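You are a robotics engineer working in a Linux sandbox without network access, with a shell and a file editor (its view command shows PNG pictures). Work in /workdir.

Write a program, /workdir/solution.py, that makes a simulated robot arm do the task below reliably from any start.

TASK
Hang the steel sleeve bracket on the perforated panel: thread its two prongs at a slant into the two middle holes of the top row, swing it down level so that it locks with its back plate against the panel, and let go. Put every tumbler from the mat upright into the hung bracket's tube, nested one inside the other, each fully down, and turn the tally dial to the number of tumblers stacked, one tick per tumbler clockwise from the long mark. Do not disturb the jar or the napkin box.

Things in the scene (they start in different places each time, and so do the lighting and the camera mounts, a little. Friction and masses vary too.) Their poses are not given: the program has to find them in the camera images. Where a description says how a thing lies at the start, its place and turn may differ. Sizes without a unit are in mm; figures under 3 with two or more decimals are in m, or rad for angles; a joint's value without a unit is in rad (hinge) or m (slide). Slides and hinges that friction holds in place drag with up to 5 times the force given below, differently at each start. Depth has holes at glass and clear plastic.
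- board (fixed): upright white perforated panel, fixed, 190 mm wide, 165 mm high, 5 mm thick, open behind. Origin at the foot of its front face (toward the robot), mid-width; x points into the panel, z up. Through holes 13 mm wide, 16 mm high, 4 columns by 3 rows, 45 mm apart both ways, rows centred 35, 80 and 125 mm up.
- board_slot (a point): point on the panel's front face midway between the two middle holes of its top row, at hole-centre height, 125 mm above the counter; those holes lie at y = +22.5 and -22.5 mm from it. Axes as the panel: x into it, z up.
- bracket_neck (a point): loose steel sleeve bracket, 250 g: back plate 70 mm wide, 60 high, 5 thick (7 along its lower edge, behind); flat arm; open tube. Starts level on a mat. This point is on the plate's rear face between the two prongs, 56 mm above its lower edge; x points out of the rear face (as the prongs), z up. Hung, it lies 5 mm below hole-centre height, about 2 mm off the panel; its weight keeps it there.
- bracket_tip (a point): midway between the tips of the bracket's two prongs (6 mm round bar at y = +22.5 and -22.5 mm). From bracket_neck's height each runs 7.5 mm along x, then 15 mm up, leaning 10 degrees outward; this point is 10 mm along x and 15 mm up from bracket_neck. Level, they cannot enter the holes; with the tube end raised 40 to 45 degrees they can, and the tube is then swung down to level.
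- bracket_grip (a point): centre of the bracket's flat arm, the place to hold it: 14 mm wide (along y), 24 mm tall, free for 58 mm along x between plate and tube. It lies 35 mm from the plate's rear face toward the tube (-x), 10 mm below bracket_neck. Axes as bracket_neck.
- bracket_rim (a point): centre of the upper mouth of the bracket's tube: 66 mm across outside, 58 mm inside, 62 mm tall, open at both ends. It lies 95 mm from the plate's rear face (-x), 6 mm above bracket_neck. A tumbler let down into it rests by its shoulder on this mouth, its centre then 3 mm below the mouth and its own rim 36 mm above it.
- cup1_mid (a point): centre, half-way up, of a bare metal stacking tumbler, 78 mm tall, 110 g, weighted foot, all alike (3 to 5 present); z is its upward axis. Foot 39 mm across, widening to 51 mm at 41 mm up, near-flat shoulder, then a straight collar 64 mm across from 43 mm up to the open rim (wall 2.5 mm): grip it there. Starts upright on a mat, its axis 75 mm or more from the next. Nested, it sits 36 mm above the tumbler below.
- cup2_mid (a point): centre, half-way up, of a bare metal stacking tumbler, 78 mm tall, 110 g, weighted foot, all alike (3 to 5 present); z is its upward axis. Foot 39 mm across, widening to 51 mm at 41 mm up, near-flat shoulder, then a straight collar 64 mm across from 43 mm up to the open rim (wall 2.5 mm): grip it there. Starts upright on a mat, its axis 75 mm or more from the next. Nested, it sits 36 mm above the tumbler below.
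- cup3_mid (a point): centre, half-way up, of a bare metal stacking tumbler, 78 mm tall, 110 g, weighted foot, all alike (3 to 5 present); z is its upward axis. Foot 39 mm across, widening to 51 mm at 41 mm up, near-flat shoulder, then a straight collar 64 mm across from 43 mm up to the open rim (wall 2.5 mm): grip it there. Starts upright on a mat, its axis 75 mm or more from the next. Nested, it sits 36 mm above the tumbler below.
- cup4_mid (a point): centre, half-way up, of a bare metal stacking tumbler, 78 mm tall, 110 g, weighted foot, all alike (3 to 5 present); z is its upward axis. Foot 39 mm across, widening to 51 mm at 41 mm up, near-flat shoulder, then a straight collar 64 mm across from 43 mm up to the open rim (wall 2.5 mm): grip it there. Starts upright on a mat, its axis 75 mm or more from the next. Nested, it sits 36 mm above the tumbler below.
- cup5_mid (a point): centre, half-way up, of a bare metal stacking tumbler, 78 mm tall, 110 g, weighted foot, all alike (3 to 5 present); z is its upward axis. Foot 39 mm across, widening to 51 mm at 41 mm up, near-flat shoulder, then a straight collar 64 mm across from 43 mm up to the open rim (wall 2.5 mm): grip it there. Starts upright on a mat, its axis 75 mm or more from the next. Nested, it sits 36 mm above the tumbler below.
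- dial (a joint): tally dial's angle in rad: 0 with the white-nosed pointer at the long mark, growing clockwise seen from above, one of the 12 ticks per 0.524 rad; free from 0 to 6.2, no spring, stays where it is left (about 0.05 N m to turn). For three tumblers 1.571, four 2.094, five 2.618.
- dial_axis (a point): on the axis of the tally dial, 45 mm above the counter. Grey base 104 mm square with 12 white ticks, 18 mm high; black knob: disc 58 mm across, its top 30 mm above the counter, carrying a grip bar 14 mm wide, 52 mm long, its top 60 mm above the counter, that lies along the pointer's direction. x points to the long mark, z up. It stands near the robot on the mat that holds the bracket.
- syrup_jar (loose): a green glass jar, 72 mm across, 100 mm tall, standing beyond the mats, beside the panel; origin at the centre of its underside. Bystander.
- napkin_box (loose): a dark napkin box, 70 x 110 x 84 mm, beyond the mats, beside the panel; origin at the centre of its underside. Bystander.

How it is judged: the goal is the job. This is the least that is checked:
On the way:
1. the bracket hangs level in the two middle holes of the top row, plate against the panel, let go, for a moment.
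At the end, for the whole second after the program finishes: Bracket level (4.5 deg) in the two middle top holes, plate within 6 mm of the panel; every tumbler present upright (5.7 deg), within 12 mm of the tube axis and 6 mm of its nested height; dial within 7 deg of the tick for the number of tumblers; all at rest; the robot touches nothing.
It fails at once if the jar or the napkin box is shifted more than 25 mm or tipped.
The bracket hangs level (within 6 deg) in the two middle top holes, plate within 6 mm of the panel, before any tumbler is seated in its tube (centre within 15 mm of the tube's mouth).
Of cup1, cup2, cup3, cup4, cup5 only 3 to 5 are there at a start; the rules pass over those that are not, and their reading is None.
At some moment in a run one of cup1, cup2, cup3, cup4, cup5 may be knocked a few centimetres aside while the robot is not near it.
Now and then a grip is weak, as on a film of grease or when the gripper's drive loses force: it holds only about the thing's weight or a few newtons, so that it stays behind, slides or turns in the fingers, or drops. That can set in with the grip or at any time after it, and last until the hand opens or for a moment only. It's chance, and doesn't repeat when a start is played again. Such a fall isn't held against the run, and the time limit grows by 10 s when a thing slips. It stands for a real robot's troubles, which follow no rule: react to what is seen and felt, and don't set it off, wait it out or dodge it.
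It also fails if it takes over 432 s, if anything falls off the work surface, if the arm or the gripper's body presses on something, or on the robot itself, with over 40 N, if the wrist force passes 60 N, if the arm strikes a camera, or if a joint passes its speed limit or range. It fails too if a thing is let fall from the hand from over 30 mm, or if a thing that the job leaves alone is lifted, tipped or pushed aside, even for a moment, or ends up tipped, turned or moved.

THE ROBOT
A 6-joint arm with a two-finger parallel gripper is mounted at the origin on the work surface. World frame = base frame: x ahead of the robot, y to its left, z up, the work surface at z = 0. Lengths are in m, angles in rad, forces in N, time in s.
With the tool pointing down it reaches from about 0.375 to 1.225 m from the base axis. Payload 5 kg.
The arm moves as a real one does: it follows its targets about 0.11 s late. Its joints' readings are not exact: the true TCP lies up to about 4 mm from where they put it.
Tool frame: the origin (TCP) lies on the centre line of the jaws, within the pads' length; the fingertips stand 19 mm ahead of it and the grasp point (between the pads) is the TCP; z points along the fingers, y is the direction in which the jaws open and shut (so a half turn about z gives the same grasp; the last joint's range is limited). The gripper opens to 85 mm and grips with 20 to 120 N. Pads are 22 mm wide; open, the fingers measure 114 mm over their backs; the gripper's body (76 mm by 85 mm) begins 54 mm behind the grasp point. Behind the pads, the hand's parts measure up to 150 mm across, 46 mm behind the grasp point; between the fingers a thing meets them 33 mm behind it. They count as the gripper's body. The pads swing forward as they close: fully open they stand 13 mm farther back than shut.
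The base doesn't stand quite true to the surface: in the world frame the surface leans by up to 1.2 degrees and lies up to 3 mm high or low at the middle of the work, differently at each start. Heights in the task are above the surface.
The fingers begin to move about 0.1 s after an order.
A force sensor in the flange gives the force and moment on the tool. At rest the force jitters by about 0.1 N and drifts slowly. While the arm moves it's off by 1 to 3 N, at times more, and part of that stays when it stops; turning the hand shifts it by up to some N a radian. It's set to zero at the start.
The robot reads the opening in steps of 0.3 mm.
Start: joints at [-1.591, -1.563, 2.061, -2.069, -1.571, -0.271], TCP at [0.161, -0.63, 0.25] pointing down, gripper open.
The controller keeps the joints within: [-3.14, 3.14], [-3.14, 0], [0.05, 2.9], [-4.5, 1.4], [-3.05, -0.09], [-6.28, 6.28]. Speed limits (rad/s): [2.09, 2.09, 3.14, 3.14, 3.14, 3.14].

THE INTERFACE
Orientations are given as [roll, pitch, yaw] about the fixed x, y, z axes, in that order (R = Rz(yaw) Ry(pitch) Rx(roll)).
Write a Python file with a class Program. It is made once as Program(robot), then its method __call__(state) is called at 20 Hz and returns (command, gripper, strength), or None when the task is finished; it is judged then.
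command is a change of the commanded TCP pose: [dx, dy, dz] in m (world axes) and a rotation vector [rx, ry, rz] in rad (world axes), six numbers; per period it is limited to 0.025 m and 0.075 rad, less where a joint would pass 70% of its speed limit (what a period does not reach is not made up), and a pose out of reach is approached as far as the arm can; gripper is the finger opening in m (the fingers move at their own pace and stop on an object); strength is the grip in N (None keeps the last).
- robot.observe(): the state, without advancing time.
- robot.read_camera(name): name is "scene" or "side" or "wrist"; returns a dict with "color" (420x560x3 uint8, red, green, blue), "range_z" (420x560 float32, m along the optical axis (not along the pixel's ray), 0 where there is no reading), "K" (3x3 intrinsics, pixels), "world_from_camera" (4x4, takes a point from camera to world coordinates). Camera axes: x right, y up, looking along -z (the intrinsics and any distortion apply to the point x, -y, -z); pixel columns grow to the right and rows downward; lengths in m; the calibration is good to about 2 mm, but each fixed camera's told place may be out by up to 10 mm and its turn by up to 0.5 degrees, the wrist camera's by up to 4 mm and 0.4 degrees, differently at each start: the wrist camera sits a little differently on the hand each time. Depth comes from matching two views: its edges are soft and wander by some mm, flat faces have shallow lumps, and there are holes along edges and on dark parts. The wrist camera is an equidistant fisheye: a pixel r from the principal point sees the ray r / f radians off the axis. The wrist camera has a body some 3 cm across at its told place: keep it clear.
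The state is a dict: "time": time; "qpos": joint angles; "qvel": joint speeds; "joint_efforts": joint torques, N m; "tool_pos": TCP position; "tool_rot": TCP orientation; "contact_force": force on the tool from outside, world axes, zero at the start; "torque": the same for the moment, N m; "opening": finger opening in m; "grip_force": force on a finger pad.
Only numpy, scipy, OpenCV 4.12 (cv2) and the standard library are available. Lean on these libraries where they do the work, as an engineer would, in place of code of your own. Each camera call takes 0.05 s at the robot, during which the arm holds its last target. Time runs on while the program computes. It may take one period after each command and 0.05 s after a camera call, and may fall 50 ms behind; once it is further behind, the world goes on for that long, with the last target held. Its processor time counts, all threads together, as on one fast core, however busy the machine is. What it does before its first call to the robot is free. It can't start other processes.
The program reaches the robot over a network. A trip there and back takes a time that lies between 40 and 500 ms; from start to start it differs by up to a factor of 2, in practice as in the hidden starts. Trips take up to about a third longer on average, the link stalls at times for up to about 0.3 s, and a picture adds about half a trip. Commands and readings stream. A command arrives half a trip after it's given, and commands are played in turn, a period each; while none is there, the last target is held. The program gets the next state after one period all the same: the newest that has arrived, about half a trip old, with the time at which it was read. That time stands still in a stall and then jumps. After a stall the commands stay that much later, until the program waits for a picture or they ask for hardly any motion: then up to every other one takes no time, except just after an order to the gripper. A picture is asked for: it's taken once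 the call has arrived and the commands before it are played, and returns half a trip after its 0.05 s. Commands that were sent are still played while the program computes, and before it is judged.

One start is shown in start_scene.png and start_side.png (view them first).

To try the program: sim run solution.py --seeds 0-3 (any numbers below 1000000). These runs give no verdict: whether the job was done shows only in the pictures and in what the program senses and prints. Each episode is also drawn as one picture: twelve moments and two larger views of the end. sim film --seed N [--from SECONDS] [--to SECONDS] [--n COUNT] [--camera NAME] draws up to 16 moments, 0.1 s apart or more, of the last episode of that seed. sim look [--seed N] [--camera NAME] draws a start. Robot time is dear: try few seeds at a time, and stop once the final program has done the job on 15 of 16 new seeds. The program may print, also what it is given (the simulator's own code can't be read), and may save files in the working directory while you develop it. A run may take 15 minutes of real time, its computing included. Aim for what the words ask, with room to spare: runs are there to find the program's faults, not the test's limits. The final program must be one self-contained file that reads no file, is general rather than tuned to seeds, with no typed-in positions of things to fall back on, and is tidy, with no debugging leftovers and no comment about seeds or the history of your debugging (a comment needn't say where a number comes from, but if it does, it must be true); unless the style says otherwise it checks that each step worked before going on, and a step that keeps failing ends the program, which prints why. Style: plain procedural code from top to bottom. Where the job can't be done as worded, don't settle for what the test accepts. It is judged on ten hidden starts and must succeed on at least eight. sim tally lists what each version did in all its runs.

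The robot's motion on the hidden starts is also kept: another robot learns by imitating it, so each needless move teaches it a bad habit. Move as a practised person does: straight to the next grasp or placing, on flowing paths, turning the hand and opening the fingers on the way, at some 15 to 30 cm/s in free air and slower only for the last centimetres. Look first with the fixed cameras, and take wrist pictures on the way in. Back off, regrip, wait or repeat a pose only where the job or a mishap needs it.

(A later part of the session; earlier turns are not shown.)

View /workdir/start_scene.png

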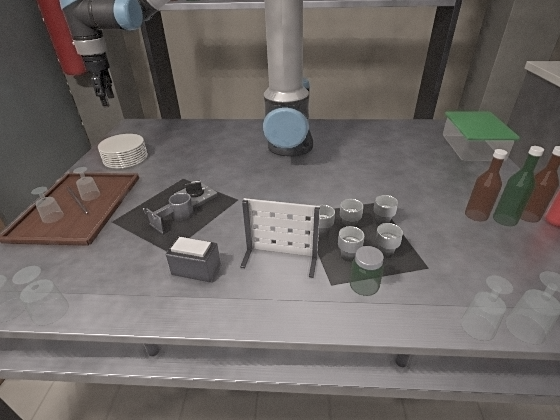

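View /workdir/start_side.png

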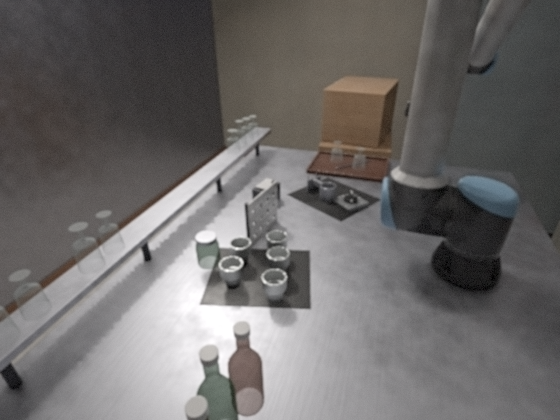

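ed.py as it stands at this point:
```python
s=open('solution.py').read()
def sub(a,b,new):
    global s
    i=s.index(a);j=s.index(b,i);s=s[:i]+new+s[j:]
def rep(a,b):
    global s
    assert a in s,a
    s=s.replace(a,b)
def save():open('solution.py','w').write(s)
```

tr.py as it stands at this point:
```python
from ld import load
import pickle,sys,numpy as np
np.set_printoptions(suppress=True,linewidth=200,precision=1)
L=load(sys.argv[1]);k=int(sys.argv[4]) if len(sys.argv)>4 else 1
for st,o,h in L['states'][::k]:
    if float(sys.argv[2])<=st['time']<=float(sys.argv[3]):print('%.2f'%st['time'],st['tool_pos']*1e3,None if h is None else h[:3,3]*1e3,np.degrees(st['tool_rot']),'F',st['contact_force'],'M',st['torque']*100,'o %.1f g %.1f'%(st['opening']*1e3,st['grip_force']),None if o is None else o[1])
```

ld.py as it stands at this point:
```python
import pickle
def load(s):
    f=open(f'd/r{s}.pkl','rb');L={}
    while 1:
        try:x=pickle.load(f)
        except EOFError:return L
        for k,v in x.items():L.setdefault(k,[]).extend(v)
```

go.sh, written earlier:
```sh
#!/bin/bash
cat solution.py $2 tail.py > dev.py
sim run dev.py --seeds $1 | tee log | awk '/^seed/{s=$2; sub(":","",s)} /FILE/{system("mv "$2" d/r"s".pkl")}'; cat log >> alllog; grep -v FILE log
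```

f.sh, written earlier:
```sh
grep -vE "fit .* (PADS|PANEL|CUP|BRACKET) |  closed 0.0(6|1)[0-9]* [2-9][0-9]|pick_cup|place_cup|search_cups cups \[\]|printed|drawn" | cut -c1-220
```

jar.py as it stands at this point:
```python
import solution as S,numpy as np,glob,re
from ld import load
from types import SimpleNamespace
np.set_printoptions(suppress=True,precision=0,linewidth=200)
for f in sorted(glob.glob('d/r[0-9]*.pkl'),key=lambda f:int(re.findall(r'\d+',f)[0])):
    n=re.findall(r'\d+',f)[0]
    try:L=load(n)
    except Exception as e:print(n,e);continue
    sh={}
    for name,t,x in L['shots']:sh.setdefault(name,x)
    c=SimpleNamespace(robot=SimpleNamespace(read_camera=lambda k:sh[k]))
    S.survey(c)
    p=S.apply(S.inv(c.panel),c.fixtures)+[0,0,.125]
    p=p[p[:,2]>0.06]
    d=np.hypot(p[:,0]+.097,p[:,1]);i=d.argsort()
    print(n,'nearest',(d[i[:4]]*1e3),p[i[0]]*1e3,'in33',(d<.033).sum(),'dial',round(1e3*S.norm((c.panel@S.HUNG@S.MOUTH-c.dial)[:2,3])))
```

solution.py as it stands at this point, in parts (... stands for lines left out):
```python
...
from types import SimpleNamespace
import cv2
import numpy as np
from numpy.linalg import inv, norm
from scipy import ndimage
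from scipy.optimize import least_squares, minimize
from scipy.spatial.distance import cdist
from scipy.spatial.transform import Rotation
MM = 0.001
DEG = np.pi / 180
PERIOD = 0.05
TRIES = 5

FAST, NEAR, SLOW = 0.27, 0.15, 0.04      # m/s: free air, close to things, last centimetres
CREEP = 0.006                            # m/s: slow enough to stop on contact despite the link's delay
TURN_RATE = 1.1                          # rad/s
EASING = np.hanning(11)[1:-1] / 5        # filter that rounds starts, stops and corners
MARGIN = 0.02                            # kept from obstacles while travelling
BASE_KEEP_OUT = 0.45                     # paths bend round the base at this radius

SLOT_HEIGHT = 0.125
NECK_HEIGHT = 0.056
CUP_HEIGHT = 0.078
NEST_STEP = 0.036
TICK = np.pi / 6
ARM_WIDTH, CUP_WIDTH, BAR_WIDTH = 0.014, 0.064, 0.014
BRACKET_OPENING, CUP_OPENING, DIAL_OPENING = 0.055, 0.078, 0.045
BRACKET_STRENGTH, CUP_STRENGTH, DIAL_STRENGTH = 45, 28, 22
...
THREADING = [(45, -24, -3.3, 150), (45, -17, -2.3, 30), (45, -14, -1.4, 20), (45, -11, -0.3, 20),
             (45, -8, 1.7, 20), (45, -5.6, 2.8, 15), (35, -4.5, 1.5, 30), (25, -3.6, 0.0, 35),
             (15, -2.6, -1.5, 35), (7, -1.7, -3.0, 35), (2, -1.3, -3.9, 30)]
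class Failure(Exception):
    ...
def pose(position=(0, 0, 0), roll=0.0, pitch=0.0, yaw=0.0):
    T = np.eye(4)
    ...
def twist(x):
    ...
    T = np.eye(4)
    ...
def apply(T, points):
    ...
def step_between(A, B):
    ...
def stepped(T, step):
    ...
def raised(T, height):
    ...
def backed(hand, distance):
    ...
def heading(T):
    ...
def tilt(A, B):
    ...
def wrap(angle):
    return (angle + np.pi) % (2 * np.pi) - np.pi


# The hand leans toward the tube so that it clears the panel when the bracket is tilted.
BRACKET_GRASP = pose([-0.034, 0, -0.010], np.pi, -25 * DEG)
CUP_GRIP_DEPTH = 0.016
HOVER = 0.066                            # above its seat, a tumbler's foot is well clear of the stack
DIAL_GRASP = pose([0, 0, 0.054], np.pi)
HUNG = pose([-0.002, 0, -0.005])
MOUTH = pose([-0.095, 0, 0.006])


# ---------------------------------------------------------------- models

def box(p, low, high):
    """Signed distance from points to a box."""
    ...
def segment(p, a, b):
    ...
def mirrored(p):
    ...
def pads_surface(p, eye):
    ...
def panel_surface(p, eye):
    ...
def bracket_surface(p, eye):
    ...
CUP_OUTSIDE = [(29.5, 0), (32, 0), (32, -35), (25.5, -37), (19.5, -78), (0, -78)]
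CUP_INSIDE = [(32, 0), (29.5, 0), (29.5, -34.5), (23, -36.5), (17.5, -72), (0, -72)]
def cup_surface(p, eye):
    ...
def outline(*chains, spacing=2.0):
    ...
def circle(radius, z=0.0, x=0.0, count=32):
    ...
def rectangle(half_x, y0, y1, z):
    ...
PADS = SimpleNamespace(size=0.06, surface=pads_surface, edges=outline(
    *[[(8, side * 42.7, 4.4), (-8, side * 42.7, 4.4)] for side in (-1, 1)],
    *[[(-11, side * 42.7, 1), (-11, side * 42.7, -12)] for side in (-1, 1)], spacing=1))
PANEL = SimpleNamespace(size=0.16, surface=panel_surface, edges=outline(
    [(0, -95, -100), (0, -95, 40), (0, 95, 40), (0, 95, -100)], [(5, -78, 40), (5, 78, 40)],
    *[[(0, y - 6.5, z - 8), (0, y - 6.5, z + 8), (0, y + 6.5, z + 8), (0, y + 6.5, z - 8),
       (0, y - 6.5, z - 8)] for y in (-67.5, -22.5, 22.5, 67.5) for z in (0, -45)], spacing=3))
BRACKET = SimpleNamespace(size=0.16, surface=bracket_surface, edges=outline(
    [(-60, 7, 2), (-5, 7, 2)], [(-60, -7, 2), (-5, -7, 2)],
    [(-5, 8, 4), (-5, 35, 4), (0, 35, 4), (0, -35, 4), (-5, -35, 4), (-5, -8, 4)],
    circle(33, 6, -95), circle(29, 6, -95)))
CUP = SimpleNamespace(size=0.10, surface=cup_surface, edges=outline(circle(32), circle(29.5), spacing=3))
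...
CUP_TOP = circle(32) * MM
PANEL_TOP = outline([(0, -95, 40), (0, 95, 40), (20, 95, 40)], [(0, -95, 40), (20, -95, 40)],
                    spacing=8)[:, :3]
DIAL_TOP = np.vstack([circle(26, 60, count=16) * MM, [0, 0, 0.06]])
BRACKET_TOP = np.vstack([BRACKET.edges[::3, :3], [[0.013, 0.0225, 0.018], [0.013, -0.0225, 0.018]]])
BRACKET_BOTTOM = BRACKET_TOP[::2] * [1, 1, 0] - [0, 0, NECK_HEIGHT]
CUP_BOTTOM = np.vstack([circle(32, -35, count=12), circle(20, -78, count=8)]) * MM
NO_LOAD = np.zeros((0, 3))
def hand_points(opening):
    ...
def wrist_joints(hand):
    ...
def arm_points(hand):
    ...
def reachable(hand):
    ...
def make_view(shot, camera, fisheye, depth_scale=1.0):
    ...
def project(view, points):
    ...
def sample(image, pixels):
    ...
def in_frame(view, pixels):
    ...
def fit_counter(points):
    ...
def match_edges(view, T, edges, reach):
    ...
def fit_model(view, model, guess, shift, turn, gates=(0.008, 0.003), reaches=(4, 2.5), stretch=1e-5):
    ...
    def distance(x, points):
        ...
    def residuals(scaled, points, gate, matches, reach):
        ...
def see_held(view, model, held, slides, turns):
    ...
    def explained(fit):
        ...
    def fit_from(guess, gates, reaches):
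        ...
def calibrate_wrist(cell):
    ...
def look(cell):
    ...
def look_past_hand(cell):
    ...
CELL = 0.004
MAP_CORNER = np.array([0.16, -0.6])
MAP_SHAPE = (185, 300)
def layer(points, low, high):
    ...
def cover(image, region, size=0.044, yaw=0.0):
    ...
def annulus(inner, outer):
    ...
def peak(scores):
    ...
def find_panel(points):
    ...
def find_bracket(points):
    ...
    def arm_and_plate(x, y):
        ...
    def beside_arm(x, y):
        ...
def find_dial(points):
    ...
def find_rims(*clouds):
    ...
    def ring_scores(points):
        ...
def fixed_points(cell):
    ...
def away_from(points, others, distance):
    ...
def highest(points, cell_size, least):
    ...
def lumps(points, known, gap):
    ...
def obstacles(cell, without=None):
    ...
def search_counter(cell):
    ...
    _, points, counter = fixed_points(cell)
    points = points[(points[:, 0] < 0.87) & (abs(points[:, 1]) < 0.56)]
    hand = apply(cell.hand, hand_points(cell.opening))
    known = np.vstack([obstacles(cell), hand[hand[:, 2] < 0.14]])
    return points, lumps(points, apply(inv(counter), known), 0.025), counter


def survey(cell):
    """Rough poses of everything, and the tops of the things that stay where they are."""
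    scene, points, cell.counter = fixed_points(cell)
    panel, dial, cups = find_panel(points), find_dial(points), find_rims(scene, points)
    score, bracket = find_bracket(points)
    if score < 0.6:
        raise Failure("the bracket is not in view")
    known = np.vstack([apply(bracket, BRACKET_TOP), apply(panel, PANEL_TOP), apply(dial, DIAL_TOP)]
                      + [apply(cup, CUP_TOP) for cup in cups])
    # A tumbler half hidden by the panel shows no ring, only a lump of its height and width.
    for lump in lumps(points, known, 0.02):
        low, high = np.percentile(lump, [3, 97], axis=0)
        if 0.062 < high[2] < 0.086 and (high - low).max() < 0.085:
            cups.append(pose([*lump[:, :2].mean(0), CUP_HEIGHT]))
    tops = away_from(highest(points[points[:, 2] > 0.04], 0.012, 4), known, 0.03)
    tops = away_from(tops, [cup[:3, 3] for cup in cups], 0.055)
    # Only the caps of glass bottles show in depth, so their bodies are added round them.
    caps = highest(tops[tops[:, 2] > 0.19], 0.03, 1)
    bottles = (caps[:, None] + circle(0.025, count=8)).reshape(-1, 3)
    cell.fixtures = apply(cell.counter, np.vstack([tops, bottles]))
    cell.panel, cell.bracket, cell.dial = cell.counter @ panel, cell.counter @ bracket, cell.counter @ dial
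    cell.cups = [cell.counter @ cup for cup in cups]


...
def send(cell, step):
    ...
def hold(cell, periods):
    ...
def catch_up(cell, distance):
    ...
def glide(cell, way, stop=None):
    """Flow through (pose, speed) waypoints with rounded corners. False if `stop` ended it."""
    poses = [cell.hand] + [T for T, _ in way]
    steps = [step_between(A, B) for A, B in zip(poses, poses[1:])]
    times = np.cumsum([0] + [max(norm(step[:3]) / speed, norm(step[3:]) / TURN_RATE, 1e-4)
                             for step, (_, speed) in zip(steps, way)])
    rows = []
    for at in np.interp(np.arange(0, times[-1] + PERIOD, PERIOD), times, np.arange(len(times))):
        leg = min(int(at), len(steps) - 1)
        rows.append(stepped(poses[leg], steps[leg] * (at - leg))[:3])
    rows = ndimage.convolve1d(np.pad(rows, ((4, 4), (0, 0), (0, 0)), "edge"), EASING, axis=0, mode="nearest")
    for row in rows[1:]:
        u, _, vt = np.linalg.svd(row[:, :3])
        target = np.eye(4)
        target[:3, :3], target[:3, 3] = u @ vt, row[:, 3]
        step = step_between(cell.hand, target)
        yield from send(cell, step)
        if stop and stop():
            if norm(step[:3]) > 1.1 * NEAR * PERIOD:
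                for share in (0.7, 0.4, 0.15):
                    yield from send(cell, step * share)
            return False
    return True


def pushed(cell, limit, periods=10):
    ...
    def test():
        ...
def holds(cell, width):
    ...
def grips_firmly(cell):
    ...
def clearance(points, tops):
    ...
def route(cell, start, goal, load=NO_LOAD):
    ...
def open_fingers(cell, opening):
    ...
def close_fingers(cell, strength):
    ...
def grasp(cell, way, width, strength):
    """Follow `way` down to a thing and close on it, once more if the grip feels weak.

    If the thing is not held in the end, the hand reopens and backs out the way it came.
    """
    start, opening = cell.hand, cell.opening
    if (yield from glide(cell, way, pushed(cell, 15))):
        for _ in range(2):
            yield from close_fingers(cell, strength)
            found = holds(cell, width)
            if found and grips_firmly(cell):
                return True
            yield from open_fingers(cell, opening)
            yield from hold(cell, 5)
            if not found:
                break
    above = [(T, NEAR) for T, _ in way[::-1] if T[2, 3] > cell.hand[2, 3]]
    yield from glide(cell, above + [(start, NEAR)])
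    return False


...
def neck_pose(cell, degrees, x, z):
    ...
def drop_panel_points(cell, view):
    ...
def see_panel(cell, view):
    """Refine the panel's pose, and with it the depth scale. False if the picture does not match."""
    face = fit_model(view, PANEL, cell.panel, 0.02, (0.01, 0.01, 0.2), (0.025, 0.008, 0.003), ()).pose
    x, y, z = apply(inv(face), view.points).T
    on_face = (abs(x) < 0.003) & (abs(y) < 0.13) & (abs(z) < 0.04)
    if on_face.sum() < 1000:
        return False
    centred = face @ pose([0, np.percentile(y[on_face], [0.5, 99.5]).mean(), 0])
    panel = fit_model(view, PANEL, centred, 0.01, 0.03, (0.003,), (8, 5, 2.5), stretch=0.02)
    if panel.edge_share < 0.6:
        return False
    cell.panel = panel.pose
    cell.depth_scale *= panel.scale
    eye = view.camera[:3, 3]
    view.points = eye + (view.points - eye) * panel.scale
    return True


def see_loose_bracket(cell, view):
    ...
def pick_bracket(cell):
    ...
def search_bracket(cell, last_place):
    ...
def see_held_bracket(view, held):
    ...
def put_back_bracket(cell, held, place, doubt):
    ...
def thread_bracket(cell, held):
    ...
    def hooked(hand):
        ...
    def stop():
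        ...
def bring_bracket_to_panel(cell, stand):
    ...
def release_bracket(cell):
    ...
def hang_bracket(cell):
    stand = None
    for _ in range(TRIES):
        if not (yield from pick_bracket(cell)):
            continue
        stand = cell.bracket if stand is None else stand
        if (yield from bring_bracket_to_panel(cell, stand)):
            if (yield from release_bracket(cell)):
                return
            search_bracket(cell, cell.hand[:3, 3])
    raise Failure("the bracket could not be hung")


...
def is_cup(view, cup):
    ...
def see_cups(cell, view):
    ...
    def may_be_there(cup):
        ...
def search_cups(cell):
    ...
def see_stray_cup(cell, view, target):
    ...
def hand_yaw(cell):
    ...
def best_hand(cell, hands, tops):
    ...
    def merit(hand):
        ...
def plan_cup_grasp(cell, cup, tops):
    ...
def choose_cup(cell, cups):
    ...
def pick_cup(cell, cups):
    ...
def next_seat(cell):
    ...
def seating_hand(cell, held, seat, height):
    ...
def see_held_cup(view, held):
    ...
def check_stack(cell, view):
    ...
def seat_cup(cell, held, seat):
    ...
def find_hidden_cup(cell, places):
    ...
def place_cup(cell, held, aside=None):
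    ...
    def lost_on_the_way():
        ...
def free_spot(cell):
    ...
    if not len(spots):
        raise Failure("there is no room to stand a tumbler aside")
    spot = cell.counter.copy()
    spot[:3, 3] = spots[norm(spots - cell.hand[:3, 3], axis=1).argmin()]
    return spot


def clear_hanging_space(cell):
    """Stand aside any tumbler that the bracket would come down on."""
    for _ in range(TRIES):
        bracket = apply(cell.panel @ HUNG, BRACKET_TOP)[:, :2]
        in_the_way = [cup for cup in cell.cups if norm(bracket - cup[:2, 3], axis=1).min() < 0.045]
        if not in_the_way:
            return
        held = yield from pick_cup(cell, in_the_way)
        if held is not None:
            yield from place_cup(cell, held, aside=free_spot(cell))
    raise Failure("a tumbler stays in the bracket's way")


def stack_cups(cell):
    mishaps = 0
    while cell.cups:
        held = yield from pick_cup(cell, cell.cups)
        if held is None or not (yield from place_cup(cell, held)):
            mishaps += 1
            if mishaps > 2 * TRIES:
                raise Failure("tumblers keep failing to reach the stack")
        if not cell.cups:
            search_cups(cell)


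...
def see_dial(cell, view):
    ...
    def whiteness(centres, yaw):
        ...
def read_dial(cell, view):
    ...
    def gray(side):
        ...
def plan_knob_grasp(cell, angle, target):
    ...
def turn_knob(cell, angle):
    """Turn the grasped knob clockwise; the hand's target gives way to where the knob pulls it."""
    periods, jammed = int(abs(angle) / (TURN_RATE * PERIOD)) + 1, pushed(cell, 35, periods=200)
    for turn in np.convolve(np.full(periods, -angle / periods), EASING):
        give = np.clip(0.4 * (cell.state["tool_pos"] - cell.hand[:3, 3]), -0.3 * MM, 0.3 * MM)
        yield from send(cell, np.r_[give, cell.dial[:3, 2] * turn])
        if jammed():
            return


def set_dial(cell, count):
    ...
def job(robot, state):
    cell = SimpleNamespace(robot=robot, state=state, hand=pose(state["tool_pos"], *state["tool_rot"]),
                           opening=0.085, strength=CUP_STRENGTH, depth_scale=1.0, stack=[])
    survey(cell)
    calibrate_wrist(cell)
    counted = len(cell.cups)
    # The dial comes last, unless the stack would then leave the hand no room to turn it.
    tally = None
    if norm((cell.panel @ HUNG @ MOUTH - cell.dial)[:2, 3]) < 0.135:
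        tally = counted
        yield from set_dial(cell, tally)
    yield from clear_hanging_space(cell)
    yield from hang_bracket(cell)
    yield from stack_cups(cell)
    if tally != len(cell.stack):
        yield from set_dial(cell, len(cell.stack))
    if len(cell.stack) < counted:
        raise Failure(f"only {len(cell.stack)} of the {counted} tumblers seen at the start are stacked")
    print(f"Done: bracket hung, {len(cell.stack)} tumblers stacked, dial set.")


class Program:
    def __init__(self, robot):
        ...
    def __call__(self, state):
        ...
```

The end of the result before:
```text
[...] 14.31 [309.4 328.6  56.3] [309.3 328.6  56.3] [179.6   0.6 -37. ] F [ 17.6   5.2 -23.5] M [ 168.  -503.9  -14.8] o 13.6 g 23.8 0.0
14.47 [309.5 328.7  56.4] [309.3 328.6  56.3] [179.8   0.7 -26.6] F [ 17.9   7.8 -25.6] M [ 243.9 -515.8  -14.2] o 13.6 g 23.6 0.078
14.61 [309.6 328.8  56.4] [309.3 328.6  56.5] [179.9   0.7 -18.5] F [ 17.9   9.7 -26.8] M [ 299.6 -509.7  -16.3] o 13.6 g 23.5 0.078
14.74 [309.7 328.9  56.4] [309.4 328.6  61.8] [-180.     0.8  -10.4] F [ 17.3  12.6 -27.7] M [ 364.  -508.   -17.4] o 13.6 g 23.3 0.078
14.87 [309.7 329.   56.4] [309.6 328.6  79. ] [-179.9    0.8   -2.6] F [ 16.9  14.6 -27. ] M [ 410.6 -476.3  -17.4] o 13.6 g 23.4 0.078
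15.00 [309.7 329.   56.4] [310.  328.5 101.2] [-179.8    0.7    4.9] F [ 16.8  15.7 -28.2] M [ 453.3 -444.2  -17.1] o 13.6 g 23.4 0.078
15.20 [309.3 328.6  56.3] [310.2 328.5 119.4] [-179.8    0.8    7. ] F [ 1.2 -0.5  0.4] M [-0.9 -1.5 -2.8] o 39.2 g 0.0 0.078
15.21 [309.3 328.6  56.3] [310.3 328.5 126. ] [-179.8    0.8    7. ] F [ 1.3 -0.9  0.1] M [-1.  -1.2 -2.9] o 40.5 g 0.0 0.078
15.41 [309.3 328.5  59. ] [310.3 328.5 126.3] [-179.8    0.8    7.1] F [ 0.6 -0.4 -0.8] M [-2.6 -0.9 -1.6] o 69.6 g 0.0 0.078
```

```bash
cd /workdir; cp solution.py sol_v16.py; python3 - <<'E'
import ed
ed.rep('''    periods, jammed = int(abs(angle) / (TURN_RATE * PERIOD)) + 1, pushed(cell, 35, periods=200)
    for turn in np.convolve(np.full(periods, -angle / periods), EASING):
        give = np.clip(0.4 * (cell.state["tool_pos"] - cell.hand[:3, 3]), -0.3 * MM, 0.3 * MM)
''','''    periods, jammed = int(abs(angle) / (TURN_RATE * PERIOD)) + 1, pushed(cell, 30, periods=200)
    unloaded = np.array(cell.state["contact_force"])
    for turn in np.convolve(np.full(periods, -angle / periods), EASING):
        relaxed = cell.state["tool_pos"] + (cell.state["contact_force"] - unloaded) * KNOB_GIVE
        give = np.clip(0.4 * (relaxed - cell.hand[:3, 3]), -0.3 * MM, 0.3 * MM)
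''')
ed.rep('''DIAL_GRASP = pose([0, 0, 0.054], np.pi)
''','''DIAL_GRASP = pose([0, 0, 0.054], np.pi)
KNOB_GIVE = np.array([0.07, 0.07, 0]) * MM   # per newton, sideways only
''')
ed.rep('''def clear_hanging_space(cell):
''','''def check_hanging_space(cell):
    """Refuse the job if a thing that must be left alone reaches up to where the tube is to hang."""
    tops = apply(inv(cell.panel @ HUNG @ MOUTH), cell.fixtures)
    if ((norm(tops[:, :2], axis=1) < 0.033) & (tops[:, 2] > -0.06)).sum() >= 3:
        raise Failure("a thing that must not be moved stands where the bracket's tube has to hang")


def clear_hanging_space(cell):
''')
ed.rep('''    survey(cell)
    calibrate_wrist(cell)
''','''    survey(cell)
    check_hanging_space(cell)
    calibrate_wrist(cell)
''')
ed.save()
E
./go.sh 30,34 inj4.py | bash f.sh; python3 tr.py 34 11.5 18 4; python3 tr.py 30 8 15 4
```

```text
seed 30: ran (17.24 s, 0.45 s of it while the program computed)
  peaks (forces smoothed over 0.04 s; joint_speed as a share of its limit): {'wrist_N': 14.55, 'joint_speed': 0.35}
       0.0 set_dial
       4.8  dial 321.5 [ 380.7 -222.5   -1.    -0.8   -0.9   28.1]
      13.5  dial 90.0 [ 380.7 -222.5   -1.    -0.8   -0.9   28.1]
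    dial only done
    weak at []
seed 34: ran (21.3 s, 0.45 s of it while the program computed)
  peaks (forces smoothed over 0.04 s; joint_speed as a share of its limit): {'wrist_N': 19.57, 'joint_speed': 0.35}
       0.0 set_dial
       7.4  dial 328.0 [307.2 329.2   2.    0.    0.8  -4.6]
      17.1  dial 90.5 [307.2 329.2   2.    0.    0.8  -4.6]
    dial only done
    weak at []
2 run
11.72 [308. 329.  56.] [308.  329.1  56. ] [ 179.6   -0.7 -152.6] F [-1.3 -1.1  4.6] M [-56.7  44.5   2.9] o 13.6 g 27.8 0.0
11.87 [308. 329.  56.] [308.1 329.1  56. ] [ 179.6   -0.7 -152.6] F [-1.2 -0.7  4.6] M [-56.9  43.9   3.8] o 13.6 g 27.8 0.0
12.10 [308.1 329.   56.1] [308.1 329.1  56. ] [ 179.6   -0.7 -152.6] F [-1.  -0.8  4.4] M [-57.2  43.8   3.2] o 13.6 g 27.8 0.0
12.23 [308.1 329.   56. ] [308.1 329.1  56. ] [ 179.6   -0.7 -152.6] F [-1.6 -0.8  4.2] M [-54.3  44.5   1.5] o 13.6 g 27.8 0.0
12.43 [308.1 329.   56.1] [308.2 329.   56.1] [ 179.5   -0.6 -150.9] F [ 0.7 -1.   3.2] M [-59.9  26.8  -8.2] o 13.6 g 27.6 0.0
12.72 [308.2 328.9  56.1] [308.3 328.8  56.1] [ 179.4   -0.5 -137.2] F [-0.3 -4.   2.8] M [-147.1  -31.7   -9. ] o 13.6 g 27.4 0.0
12.93 [308.3 328.8  56.1] [308.6 328.5  56.1] [ 179.3   -0.4 -123.7] F [ 4.2 -5.   0.2] M [-203.2 -107.9   -8. ] o 13.6 g 27.1 0.0
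13.12 [308.4 328.7  56.1] [308.9 328.3  56.1] [ 179.3   -0.2 -112.2] F [ 6.1 -7.4 -2. ] M [-223.6 -178.8   -8.3] o 13.6 g 26.7 0.0
13.32 [308.6 328.6  56.1] [309.2 328.3  56.1] [179.2  -0.1 -99.2] F [ 8.  -4.9 -5.4] M [-164.3 -240.8   -9.1] o 13.6 g 26.2 0.0
13.53 [308.8 328.5  56.1] [309.5 328.4  56.1] [179.3   0.1 -86.1] F [10.  -0.6 -9.8] M [ -41.9 -276.1  -10.9] o 13.6 g 25.7 0.0
13.69 [309.  328.4  56.2] [309.7 328.6  56.1] [179.3   0.3 -76.2] F [  9.3   2.5 -10.7] M [  33.1 -265.5  -10.6] o 13.6 g 25.5 0.0
13.92 [309.3 328.4  56.2] [309.9 328.8  56.2] [179.4   0.5 -62.1] F [  8.9   5.7 -12.8] M [ 146.7 -253.9  -11.3] o 13.6 g 25.3 0.0
14.09 [309.5 328.5  56.2] [310.1 329.   56.2] [179.5   0.6 -51.1] F [  7.3   7.1 -13. ] M [ 181.1 -229.4  -12.3] o 13.6 g 25.3 0.0
14.32 [309.7 328.7  56.1] [310.2 329.1  56.2] [179.6   0.7 -37. ] F [  5.5   6.4 -11.2] M [ 194.7 -177.9  -13.8] o 13.6 g 25.5 0.0
14.53 [309.9 328.9  56.1] [310.2 329.3  56.1] [179.8   0.8 -23.5] F [ 3.5  6.1 -9.5] M [ 214.3 -109.4  -14.5] o 13.6 g 25.8 0.0
14.72 [310.  329.1  56.1] [310.2 329.6  56.1] [180.    0.8 -12.5] F [ 1.9  7.5 -7.2] M [211.4 -67.2 -14.5] o 13.6 g 26.1 0.0
14.88 [310.  329.3  56.1] [310.2 329.8  56.1] [-179.9    0.8   -2.6] F [ 1.3  7.7 -5.4] M [233.1 -29.3 -14.4] o 13.6 g 26.3 0.0
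15.06 [310.  329.5  56.1] [310.2 330.   56.1] [-179.7    0.8    8.9] F [ 0.7  7.9 -5.2] M [247.9   9.6 -15.3] o 13.6 g 26.5 0.0
15.21 [310.  329.6  56.1] [310.1 330.2  56.1] [-179.6    0.7   18.3] F [-1.3  7.7 -4.3] M [247.6  45.  -16.2] o 13.6 g 26.7 0.0
15.42 [310.  329.9  56.1] [309.9 330.3  56.1] [-179.4    0.6   31.4] F [-2.9  6.9  0.1] M [218.8 109.4 -14.3] o 13.6 g 27.2 0.0
15.75 [309.9 330.1  56.1] [309.7 330.5  56.1] [-179.3    0.5   44.9] F [-5.7  5.5  4.4] M [180.4 192.1 -15.1] o 13.6 g 27.8 0.0
15.90 [309.8 330.2  56. ] [309.6 330.5  56.1] [-179.3    0.4   51.9] F [-7.8  5.2  7. ] M [155.8 246.  -14.1] o 13.6 g 28.1 0.078
16.12 [309.6 330.3  56. ] [309.7 330.5  56.9] [-179.2    0.2   65.3] F [-9.8  2.8 10.9] M [105.5 300.1 -14.2] o 13.6 g 28.6 0.078
16.32 [309.5 330.4  56. ] [309.9 330.4  71.9] [-179.1    0.1   77.4] F [-11.6   1.1  12.6] M [ 52.  361.9 -12.9] o 13.6 g 29.1 0.078
16.49 [309.3 330.5  56. ] [310.3 330.4 101. ] [-179.1   -0.    83.9] F [-9.4  0.1 14. ] M [ -8.3 342.8 -11.9] o 13.6 g 29.3 0.078
16.68 [309.4 330.5  56. ] [310.6 330.4 122.6] [-179.2   -0.    85.3] F [1.4 0.5 0.4] M [-0.9 -3.4 -2.1] o 18.2 g 0.0 0.078
16.93 [309.6 330.4  56.4] [310.6 330.4 126.1] [-179.2   -0.    85.4] F [ 1.9  1.  -0.7] M [-1.7 -2.  -2.7] o 55.2 g 0.0 0.078
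8.21 [ 379.5 -222.2   53. ] [ 379.5 -222.3   53. ] [-178.8    0.2 -113.4] F [-3.7  4.2 10.3] M [108.3 170.9  24.6] o 13.6 g 28.0 0.0
8.33 [ 379.5 -222.2   53. ] [ 379.5 -222.2   53. ] [-178.8    0.2 -113.3] F [-3.9  4.5 10.2] M [107.6 171.2  24.4] o 13.6 g 27.9 0.0
8.60 [ 379.5 -222.2   53. ] [ 379.5 -222.2   53. ] [-178.8    0.2 -113.4] F [-3.6  4.7 10.3] M [107.8 171.1  25. ] o 13.6 g 28.0 0.0
8.79 [ 379.4 -222.2   53. ] [ 379.5 -222.3   53. ] [-178.8    0.2 -113.2] F [-3.2  3.9  8.9] M [ 98.4 146.6   5.4] o 13.6 g 27.5 0.0
9.03 [ 379.4 -222.2   53. ] [ 379.5 -222.3   53. ] [-178.8    0.1 -107.4] F [-2.   3.3  6.7] M [ 78.5 122.5 -19.1] o 13.6 g 27.3 0.0
9.20 [ 379.4 -222.2   53. ] [ 379.4 -222.4   53. ] [-178.8   -0.1  -97.4] F [-3.5  2.6  8.2] M [ 85.4 130.5 -21.1] o 13.6 g 27.4 0.0
9.39 [ 379.4 -222.2   53. ] [ 379.4 -222.3   53. ] [-178.9   -0.4  -85.5] F [-4.   3.6  8.1] M [101.8 142.4 -21.7] o 13.6 g 27.5 0.0
9.57 [ 379.4 -222.2   53. ] [ 379.3 -222.3   53. ] [-179.    -0.6  -74.5] F [-6.5  3.7 10.2] M [134.8 176.5 -21.9] o 13.6 g 27.8 0.0
9.73 [ 379.3 -222.2   53. ] [ 379.2 -222.3   53. ] [-179.1   -0.8  -64.1] F [-5.9  3.6 10.7] M [146.7 152.9 -22.1] o 13.6 g 27.7 0.0
9.97 [ 379.3 -222.2   53. ] [ 379.2 -222.3   53. ] [-179.3   -1.   -49. ] F [-6.6  3.8  9.6] M [133.8 143.2 -22.4] o 13.6 g 27.5 0.0
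10.09 [ 379.3 -222.2   53. ] [ 379.2 -222.3   53. ] [-179.4   -1.1  -41.7] F [-4.8  3.1  7.5] M [130.2 123.2 -22.4] o 13.6 g 27.4 0.0
10.41 [ 379.2 -222.2   53. ] [ 379.2 -222.4   53. ] [-179.8   -1.2  -21.9] F [-4.   0.8  7.7] M [131.9  81.3 -19.2] o 13.6 g 27.3 0.0
10.60 [ 379.2 -222.2   53. ] [ 379.2 -222.5   53. ] [179.9  -1.2  -9.9] F [-3.2 -0.8  6.5] M [121.   68.6 -18.4] o 13.6 g 27.1 0.0
10.81 [ 379.2 -222.2   53. ] [ 379.2 -222.6   53. ] [179.7  -1.2   3.2] F [-4.  -1.   6.3] M [124.   72.8 -17.3] o 13.6 g 27.1 0.0
10.99 [ 379.2 -222.3   53. ] [ 379.2 -222.6   53. ] [179.4  -1.1  14.6] F [-3.   0.4  8.2] M [164.1 107.7 -14.3] o 13.6 g 27.5 0.0
11.17 [ 379.2 -222.3   53. ] [ 379.1 -222.6   53. ] [179.3  -0.9  25.6] F [-4.5  1.4 11.4] M [198.2 131.4 -12.1] o 13.6 g 27.8 0.0
11.40 [ 379.1 -222.4   53. ] [ 379.2 -222.5   53. ] [179.   -0.7  40.2] F [-3.6  2.4 12.9] M [226.3 139.1  -9.1] o 13.6 g 27.9 0.0
11.61 [ 379.1 -222.4   53. ] [ 379.2 -222.6   53. ] [178.9  -0.5  53.2] F [-2.5  1.6 12.2] M [212.9 143.3  -8.1] o 13.6 g 27.9 0.0
11.82 [ 379.1 -222.4   53. ] [ 379.3 -222.6   53. ] [178.8  -0.2  66.3] F [-2.1  1.5 11.7] M [183.7 114.7  -5.6] o 13.6 g 27.6 0.0
11.97 [ 379.1 -222.4   53. ] [ 379.3 -222.6   53. ] [178.8  -0.   76.2] F [-0.9  1.1 10.3] M [179.7 121.6  -4.1] o 13.6 g 27.6 0.0
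12.12 [ 379.2 -222.4   53. ] [ 379.4 -222.7   53. ] [178.8   0.2  85.5] F [-0.7  0.2 10.7] M [171.2 119.8  -3.1] o 13.6 g 27.7 0.0
12.43 [ 379.2 -222.5   53. ] [ 379.4 -222.7   53. ] [178.9   0.6 104.3] F [0.2 0.8 9.6] M [172.1 118.1  -2. ] o 13.6 g 27.6 0.078
12.57 [ 379.2 -222.5   53. ] [ 379.3 -222.7   55.5] [179.    0.7 112.6] F [1.7 1.5 8.3] M [158.7 105.7  -1.9] o 13.6 g 27.5 0.078
12.81 [ 379.3 -222.5   53. ] [ 378.9 -222.6   75.7] [179.1   0.8 117.8] F [-0.2  2.3 11.1] M [188.3 142.7  -0. ] o 13.6 g 27.8 0.078
12.98 [ 379.4 -222.7   53. ] [ 378.3 -222.4  104.9] [179.1   0.8 118.1] F [ 3.6 -3.8  0.4] M [ 5.7 11.6 19. ] o 33.2 g 0.0 0.078
13.22 [ 379.2 -222.6   55.1] [ 378.  -222.3  121.6] [179.1   0.8 118.1] F [ 3.6 -3.  -0.8] M [ 6.3  8.7 20.1] o 67.5 g 0.0 0.078
13.42 [ 379.1 -222.7   67.8] [ 377.9 -222.3  123. ] [179.1   0.8 118.1] F [ 2.8 -2.6 -1.3] M [ 6.3  7.9 19. ] o 78.1 g 0.0 0.078
```

```bash
cd /workdir; python3 - <<'E'
import ed
ed.rep("[0.07, 0.07, 0]) * MM   #","[0.1, 0.1, 0]) * MM  #")
ed.rep("pushed(cell, 30, periods=200)","pushed(cell, 35, periods=200)")
ed.save()
E
cat > inj5.py <<'E'

_shb=see_held_bracket;_n5=[0]
def see_held_bracket(view,held):
    _n5[0]+=1
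    r=_shb(view,held)
    return None if _n5[0]==1 else r
def job(robot, state):
    cell = SimpleNamespace(robot=robot, state=state, hand=pose(state["tool_pos"], *state["tool_rot"]),
                           opening=0.085, strength=CUP_STRENGTH, depth_scale=1.0, stack=[])
    survey(cell)
    check_hanging_space(cell)
    calibrate_wrist(cell)
    yield from hang_bracket(cell)
    print("hung")
E
./go.sh 31,40 inj5.py | bash f.sh; grep -n -B2 -A2 KNOB_GIVE solution.py | head -8
```

```text
seed 31: ran (53.33 s, 1.91 s of it while the program computed)
  peaks (forces smoothed over 0.04 s; joint_speed as a share of its limit): {'wrist_N': 3.94, 'joint_speed': 0.46}
       0.0 pick_bracket
      10.3 put_back_bracket
      22.7 pick_bracket
      30.8 put_back_bracket
      38.0 pick_bracket
      44.2 thread_bracket
    hung
    weak at []
seed 40: ran (3.61 s, 0.28 s of it while the program computed)
  peaks (forces smoothed over 0.04 s; joint_speed as a share of its limit): {'wrist_N': 0.03, 'joint_speed': 0.0}
    Stopped: a thing that must not be moved stands where the bracket's tube has to hang.
    weak at []
2 run
112-HOVER = 0.066                            # above its seat, a tumbler's foot is well clear of the stack
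113-DIAL_GRASP = pose([0, 0, 0.054], np.pi)
114:KNOB_GIVE = np.array([0.1, 0.1, 0]) * MM  # per newton, sideways only
115-HUNG = pose([-0.002, 0, -0.005])
116-MOUTH = pose([-0.095, 0, 0.006])
--
1274-    unloaded = np.array(cell.state["contact_force"])
1275-    for turn in np.convolve(np.full(periods, -angle / periods), EASING):
```

```bash
cd /workdir; sed -n 1,30p log | cut -c1-160; python3 tr.py 31 26 32 5
```

```text
seed 31: ran (53.33 s, 1.91 s of it while the program computed)
  peaks (forces smoothed over 0.04 s; joint_speed as a share of its limit): {'wrist_N': 3.94, 'joint_speed': 0.46}
  printed:
    FILE d/run_27130.pkl
       0.0  fit 2 PADS [ 2.5  2.6  0.5 -0.   0.   0. ] 1795 0.98 0.9994
       0.0 pick_bracket
       4.9  fit 3 BRACKET [-2.  -4.2 -0.8 -0.  -0.1 -4.6] 3082 0.97 1.0
       8.3  closed 0.0133 45.9
      10.3  fit 4 PANEL [-0.  -0.1 -0.1  0.4  0.   0. ] 29535 0.93 0.9998
      10.3  fit 4 BRACKET [ 0.2 -0.5 -0.1 -0.  -0.   0. ] 5753 0.24 1.0
      10.3 put_back_bracket
      22.7 pick_bracket
      23.5  fit 5 BRACKET [ 1.8 -4.2 -0.9  0.  -0.1 -4.9] 2972 0.97 1.0
      26.9  closed 0.0133 46.2
      28.9  fit 6 PANEL [ 0.3 -4.7 -0.5 -0.1  0.  -0.1] 29568 0.48 1.0027
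      29.8  fit 7 PANEL [ 0.1 -4.7 -0.2  0.1 -0.1 -0.1] 29580 0.49 1.0007
      30.8  fit 8 PANEL [ 0.1 -5.  -0.4  0.1 -0.  -0. ] 29688 0.48 1.0014
      30.8 put_back_bracket
      38.0 pick_bracket
      38.8  fit 9 BRACKET [ 1.8 -4.1 -0.7  0.  -0.  -4.9] 3056 0.97 1.0
      42.2  closed 0.0133 46.2
      44.2  fit 10 PANEL [-0.  -8.3 -0.1 -0.  -0.   0. ] 31296 0.88 0.9993
      44.2  fit 10 BRACKET [ 0.4 -0.3 -0.  -0.   0.2  0.2] 5803 0.27 1.0
      44.2 thread_bracket
      49.5  fit 11 BRACKET [-0.5  0.8  0.2 -0.9 -0.2  0.2] 3622 0.73 1.0
    hung
    weak at []
seed 40: ran (3.61 s, 0.28 s of it while the program computed)
  peaks (forces smoothed over 0.04 s; joint_speed as a share of its limit): {'wrist_N': 0.03, 'joint_speed': 0.0}
  printed:
26.10 [ 537.4 -265.5   62.4] [ 546.2 -265.9   44.3] [-178.9  -25.9   -5.4] F [-5.7  0.6 -1.3] M [  4.8 100.3   3.8] o 54.9 g 0.0 0.0
26.36 [ 544.9 -265.8   46.8] [ 546.2 -265.9   44.3] [-178.9  -25.9   -5.4] F [-6.1  0.  -0.4] M [ 5.1 99.4  3.7] o 54.9 g 0.0 0.0
26.61 [ 546.2 -265.9   44.3] [ 546.2 -265.9   44.3] [-179.   -25.9   -5.4] F [-5.9  0.8 -0.8] M [ 4.8 99.5  3.6] o 47.9 g 0.0 0.0
26.85 [ 546.3 -265.9   44.3] [ 546.2 -265.9   44.3] [-179.   -25.9   -5.4] F [-6.5  0.3 -1.5] M [ 15.9 112.    6.2] o 13.3 g 46.0 0.0
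27.09 [ 546.3 -265.9   44.4] [ 546.2 -265.9   49.7] [-179.   -25.9   -5.4] F [-5.9  0.5  0.8] M [ 8.5 82.1  3.7] o 13.3 g 46.2 0.0
27.35 [ 546.3 -266.    44.4] [ 549.  -254.    77.2] [-179.   -25.9   -5.4] F [-5.8 -0.1  0.1] M [ 8.5 82.3  3.3] o 13.3 g 46.2 0.0
27.53 [ 546.1 -265.8   44.5] [ 562.2 -197.1   93. ] [-178.9  -25.9   -5.4] F [-6.2  0.5 -3.8] M [  8.5 127.5   3.5] o 13.3 g 45.7 0.0
27.83 [ 546.8 -262.9   64.4] [ 577.2 -132.5  105.8] [-178.9  -25.9   -5.3] F [-5.2 -2.4 -3.4] M [-12.  125.8  -3.8] o 13.3 g 45.7 0.0
28.01 [ 552.1 -241.4   81.8] [592.2 -68.  118.6] [-179.   -25.9   -4.5] F [-6.  -1.  -2.1] M [-12.4 123.1  -3.7] o 13.3 g 45.7 0.0
28.36 [ 570.8 -159.9  100.2] [607.2  -3.4 131.5] [-179.1  -25.9   -1.5] F [-5.1 -1.2 -4.3] M [-15.7 128.7  -3.2] o 13.3 g 45.7 0.0
28.61 [585.  -99.2 112.2] [618.3  44.4 141. ] [-179.1  -25.9    0.7] F [-6.9 -0.1 -1.8] M [ -6.9 122.8   3.4] o 13.3 g 45.7 0.0
28.78 [595.5 -54.  121.2] [619.3  48.9 141.9] [-179.2  -25.8    2.4] F [-7.4 -0.1 -3.3] M [-10.9 124.    3.5] o 13.3 g 45.7 0.0
30.77 [619.2  49.  141.7] [619.3  48.9 141.9] [-179.3  -25.8    6.2] F [-5.9 -0.9 -3.5] M [-16.2 122.8   3.4] o 13.3 g 45.7 0.0
31.82 [619.2  49.  141.7] [615.3  31.5 140.4] [-179.3  -25.8    6.2] F [-5.9 -0.7 -3.8] M [-16.9 122.9   3.6] o 13.3 g 45.7 0.0
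```

```bash
cd /workdir; cat > pan.py <<'E'
import solution as S,numpy as np,glob,re
from ld import load
from types import SimpleNamespace
np.set_printoptions(suppress=True,precision=1,linewidth=200)
fm=S.fit_model;log=[]
def f2(view,model,guess,*a,**k):
    f=fm(view,model,guess,*a,**k)
    if a[3]!=():log.append((round((S.inv(guess)@f.pose)[1,3]*1e3,1),round(f.edge_share,2)))
    return f
for f in sorted(glob.glob('d/r[0-9]*.pkl')+['d/keep/r30.pkl'],key=lambda f:int(re.findall(r'\d+',f)[0])):
    n=re.findall(r'\d+',f)[0]
    L=load(n);sh={}
    for name,t,x in L['shots']:sh.setdefault(name,x)
    c=SimpleNamespace(robot=SimpleNamespace(read_camera=lambda k:sh[k]))
    S.fit_model=fm;S.survey(c);p0=c.panel;S.fit_model=f2
    done=set();out=[]
    for i,name,cam,T,sup in L['fits']:
        if name!='PANEL' or i in done or L['shots'][i][0]!='wrist':continue
        done.add(i);v=S.make_view(L['shots'][i][2],cam,True);ct=S.fit_counter(v.points)
        v.points=v.points[S.apply(S.inv(ct),v.points)[:,2]>0.008]
        c.panel=p0;c.depth_scale=1;log.clear();ok=S.see_panel(c,v);out.append((bool(ok),[tuple(map(float,l)) for l in log]))
    print(n,out)
E
python3 pan.py > p0.txt
python3 - <<'E'
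import ed
ed.rep("on_face = (abs(x) < 0.003) & (abs(y) < 0.13) & (abs(z) < 0.04)","on_face = (abs(x) < 0.003) & (abs(y) < 0.13) & (z > -0.015) & (z < 0.04)     # above jar and box")
ed.save()
E
python3 pan.py > p1.txt; paste p0.txt p1.txt | cut -c1-260
```

```text
0 [(True, [(1.2, 0.95)]), (True, [(1.6, 0.84)])]	0 [(True, [(1.4, 0.95)]), (True, [(1.5, 0.84)])]
1 [(True, [(0.6, 0.93)]), (False, [(0.3, 0.6)]), (True, [(1.3, 0.94)]), (True, [(1.4, 0.83)])]	1 [(True, [(0.6, 0.93)]), (False, [(0.2, 0.59)]), (True, [(1.4, 0.94)]), (True, [(1.3, 0.83)])]
2 [(True, [(-0.0, 0.95)]), (True, [(0.9, 0.84)])]	2 [(True, [(0.0, 0.95)]), (True, [(0.9, 0.84)])]
3 [(True, [(0.4, 0.92)])]	3 [(True, [(0.5, 0.92)])]
4 [(True, [(0.8, 0.9)])]	4 [(True, [(1.0, 0.9)])]
5 [(True, [(0.6, 0.94)])]	5 [(True, [(0.7, 0.94)])]
6 [(True, [(0.3, 0.92)])]	6 [(True, [(0.3, 0.92)])]
7 [(True, [(-0.2, 0.92)])]	7 [(True, [(-0.4, 0.92)])]
8 [(True, [(0.6, 0.93)])]	8 [(True, [(0.7, 0.93)])]
9 [(True, [(-0.1, 0.94)])]	9 [(True, [(-0.1, 0.94)])]
10 [(True, [(-0.2, 0.9)])]	10 [(True, [(-0.3, 0.9)])]
11 [(True, [(0.4, 0.93)]), (True, [(0.3, 0.93)])]	11 [(True, [(0.4, 0.93)]), (True, [(0.3, 0.93)])]
12 [(True, [(0.9, 0.97)])]	12 [(True, [(0.9, 0.97)])]
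13 [(True, [(0.5, 0.95)])]	13 [(True, [(0.5, 0.95)])]
14 [(True, [(-0.7, 0.89)])]	14 [(True, [(-0.7, 0.89)])]
14 [(True, [(-0.7, 0.89)])]	14 [(True, [(-0.7, 0.89)])]
15 [(True, [(0.8, 0.96)])]	15 [(True, [(0.9, 0.96)])]
16 [(True, [(-0.6, 0.89)])]	16 [(True, [(-0.5, 0.9)])]
17 [(True, [(0.7, 0.94)])]	17 [(True, [(0.7, 0.94)])]
18 [(True, [(0.4, 0.87)])]	18 [(True, [(0.5, 0.88)])]
19 [(True, [(0.7, 0.89)])]	19 [(True, [(0.9, 0.89)])]
20 [(True, [(0.3, 0.95)])]	20 [(True, [(0.4, 0.95)])]
21 [(True, [(0.6, 0.97)])]	21 [(True, [(0.6, 0.97)])]
22 [(True, [(0.2, 0.94)])]	22 [(True, [(0.2, 0.94)])]
23 [(True, [(0.5, 0.95)])]	23 [(True, [(0.4, 0.95)])]
24 [(True, [(0.7, 0.96)])]	24 [(True, [(0.7, 0.96)])]
25 [(True, [(-0.7, 0.92)])]	25 [(True, [(-0.7, 0.92)])]
26 [(True, [(0.8, 0.98)])]	26 [(True, [(1.0, 0.98)])]
27 [(True, [(0.6, 0.97)])]	27 [(True, [(0.6, 0.97)])]
28 [(True, [(0.4, 0.95)])]	28 [(True, [(0.3, 0.95)])]
29 [(True, [(0.7, 0.93)])]	29 [(True, [(0.7, 0.93)])]
30 []	30 []
30 []	30 []
31 [(True, [(-0.1, 0.93)]), (True, [(0.2, 0.88)]), (True, [(0.4, 0.92)]), (True, [(-0.0, 0.91)]), (True, [(0.2, 0.88)])]	31 [(True, [(0.3, 0.93)]), (True, [(0.3, 0.88)]), (True, [(0.4, 0.92)]), (True, [(0.4, 0.91)]), (True, [(0.3, 0.88)])]
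32 [(True, [(0.7, 0.87)])]	32 [(True, [(0.7, 0.87)])]
34 []	34 []
40 []	40 []
```

```bash
cd /workdir; cat > pan2.py <<'E'
import solution as S,sol_v16 as O,numpy as np
from ld import load
from types import SimpleNamespace
np.set_printoptions(suppress=True,precision=1,linewidth=200)
L=load(31);P=[f for f in L['fits'] if f[1]=='PANEL']
prior=[f for f in P if f[0]==4][-1][3]
for i in (6,7,8,10):
    cam=[f for f in P if f[0]==i][0][2]
    for M in (O,S):
        v=M.make_view(L['shots'][i][2],cam,True);ct=M.fit_counter(v.points)
        v.points=v.points[M.apply(M.inv(ct),v.points)[:,2]>0.008]
        face=M.fit_model(v,M.PANEL,prior,0.02,(0.01,0.01,0.2),(0.025,0.008,0.003),()).pose
        q=M.apply(M.inv(face),v.points);x,y,z=q.T
        out=q[(abs(x)<.003)&(abs(y)<.13)&(abs(z)<.04)&(abs(y)>.105)]
        c=SimpleNamespace(panel=prior,depth_scale=1.)
        print(i,M.__name__,M.see_panel(c,v),(M.inv(prior)@c.panel)[:3,3]*1e3,'face',(M.inv(prior)@face)[:3,3]*1e3,'stray',len(out),out.mean(0)*1e3 if len(out) else '')
E
python3 pan2.py
```

```text
6 sol_v16 False [0. 0. 0.] face [-0.  0.  0.] stray 121 [  0.2 128.3 -31.8]
6 solution True [-0.1  0.   0. ] face [-0.  0.  0.] stray 121 [  0.2 128.3 -31.8]
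7 sol_v16 False [0. 0. 0.] face [ 0.1 -0.  -0. ] stray 116 [ -0.  127.6 -30.9]
7 solution True [-0.1  0.1  0. ] face [ 0.1 -0.  -0. ] stray 116 [ -0.  127.6 -30.9]
8 sol_v16 False [0. 0. 0.] face [-0.  -0.   0.2] stray 124 [  0.  127.9 -31.4]
8 solution True [-0.1  0.1  0.1] face [-0.  -0.   0.2] stray 124 [  0.  127.9 -31.4]
10 sol_v16 True [-0.1 -0.  -0. ] face [-0.  0.  0.] stray 112 [  0.1 128.3 -31.5]
10 solution True [-0.1  0.  -0. ] face [-0.  0.  0.] stray 112 [  0.1 128.3 -31.5]
```

```bash
cd /workdir; python3 - <<'E'
import ed
ed.rep('''    on_face = (abs(x) < 0.003) & (abs(y) < 0.13) & (z > -0.015) & (z < 0.04)     # above jar and box
''','''    # Only the top of the face is used: lower down, the jar or the box may stand in line with it.
    on_face = (abs(x) < 0.003) & (abs(y) < 0.13) & (z > -0.015) & (z < 0.04)
''')
ed.rep('''                return True
            yield from open_fingers(cell, opening)
''','''                return True
            print("The grip feels weak." if found else "The fingers missed.")
            yield from open_fingers(cell, opening)
''')
ed.rep('''            search_bracket(cell, cell.hand[:3, 3])
    raise''','''            search_bracket(cell, cell.hand[:3, 3])
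        print("The bracket did not get onto the panel.")
    raise''')
ed.rep('''            mishaps += 1
''','''            print("A tumbler was not where it was expected." if held is None else "A tumbler slipped.")
            mishaps += 1
''')
ed.rep('''"A tumbler was not where it was expected." if held is None else "A tumbler slipped."''','''"No tumbler was grasped." if held is None else "A tumbler did not reach the stack."''')
ed.rep("KNOB_GIVE = np.array([0.1, 0.1, 0]) * MM  # per newton, sideways only\n","")
ed.rep("BASE_KEEP_OUT = 0.45 ","KNOB_GIVE = np.array([1e-4, 1e-4, 0])    # m/N: how the hand yields, sideways only, while turning the dial\nBASE_KEEP_OUT = 0.45 ")
ed.save()
E
python3 -c "import solution"; awk 'length>112' solution.py; sim run solution.py --seeds 41-48 | tee log3
```

```text
seed 41: ran (66.97 s, 2.36 s of it while the program computed)
  peaks (forces smoothed over 0.04 s; joint_speed as a share of its limit): {'wrist_N': 9.41, 'joint_speed': 0.43}
  printed:
    A tumbler did not reach the stack.
    Done: bracket hung, 3 tumblers stacked, dial set.
seed 42: ran (84.01 s, 3.28 s of it while the program computed)
  peaks (forces smoothed over 0.04 s; joint_speed as a share of its limit): {'wrist_N': 10.83, 'joint_speed': 0.45}
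  printed:
    Done: bracket hung, 5 tumblers stacked, dial set.
seed 43: ran (61.91 s, 2.08 s of it while the program computed)
  peaks (forces smoothed over 0.04 s; joint_speed as a share of its limit): {'wrist_N': 7.14, 'joint_speed': 0.41}
  printed:
    Done: bracket hung, 3 tumblers stacked, dial set.
seed 44: ran (64.63 s, 2.04 s of it while the program computed)
  peaks (forces smoothed over 0.04 s; joint_speed as a share of its limit): {'wrist_N': 17.76, 'joint_speed': 0.52}
  printed:
    Done: bracket hung, 3 tumblers stacked, dial set.
seed 45: ran (81.28 s, 3.27 s of it while the program computed)
  peaks (forces smoothed over 0.04 s; joint_speed as a share of its limit): {'wrist_N': 10.02, 'joint_speed': 0.44}
  printed:
    The grip feels weak.
    Done: bracket hung, 5 tumblers stacked, dial set.
seed 46: ran (75.15 s, 2.49 s of it while the program computed)
  peaks (forces smoothed over 0.04 s; joint_speed as a share of its limit): {'wrist_N': 9.41, 'joint_speed': 0.4}
  printed:
    Done: bracket hung, 4 tumblers stacked, dial set.
seed 47: ran (66.53 s, 2.48 s of it while the program computed)
  peaks (forces smoothed over 0.04 s; joint_speed as a share of its limit): {'wrist_N': 9.11, 'joint_speed': 0.46}
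  printed:
    A tumbler did not reach the stack.
    Done: bracket hung, 3 tumblers stacked, dial set.
seed 48: ran (64.57 s, 2.06 s of it while the program computed)
  peaks (forces smoothed over 0.04 s; joint_speed as a share of its limit): {'wrist_N': 10.43, 'joint_speed': 0.43}
  printed:
    Done: bracket hung, 3 tumblers stacked, dial set.
seed 41 drawn, picture: /workdir/pics/film_85_41.png
seed 42 drawn, picture: /workdir/pics/film_85_42.png
seed 43 drawn, picture: /workdir/pics/film_85_43.png
seed 44 drawn, picture: /workdir/pics/film_85_44.png
seed 45 drawn, picture: /workdir/pics/film_85_45.png
seed 46 drawn, picture: /workdir/pics/film_85_46.png
seed 47 drawn, picture: /workdir/pics/film_85_47.png
seed 48 drawn, picture: /workdir/pics/film_85_48.png
8 run
```

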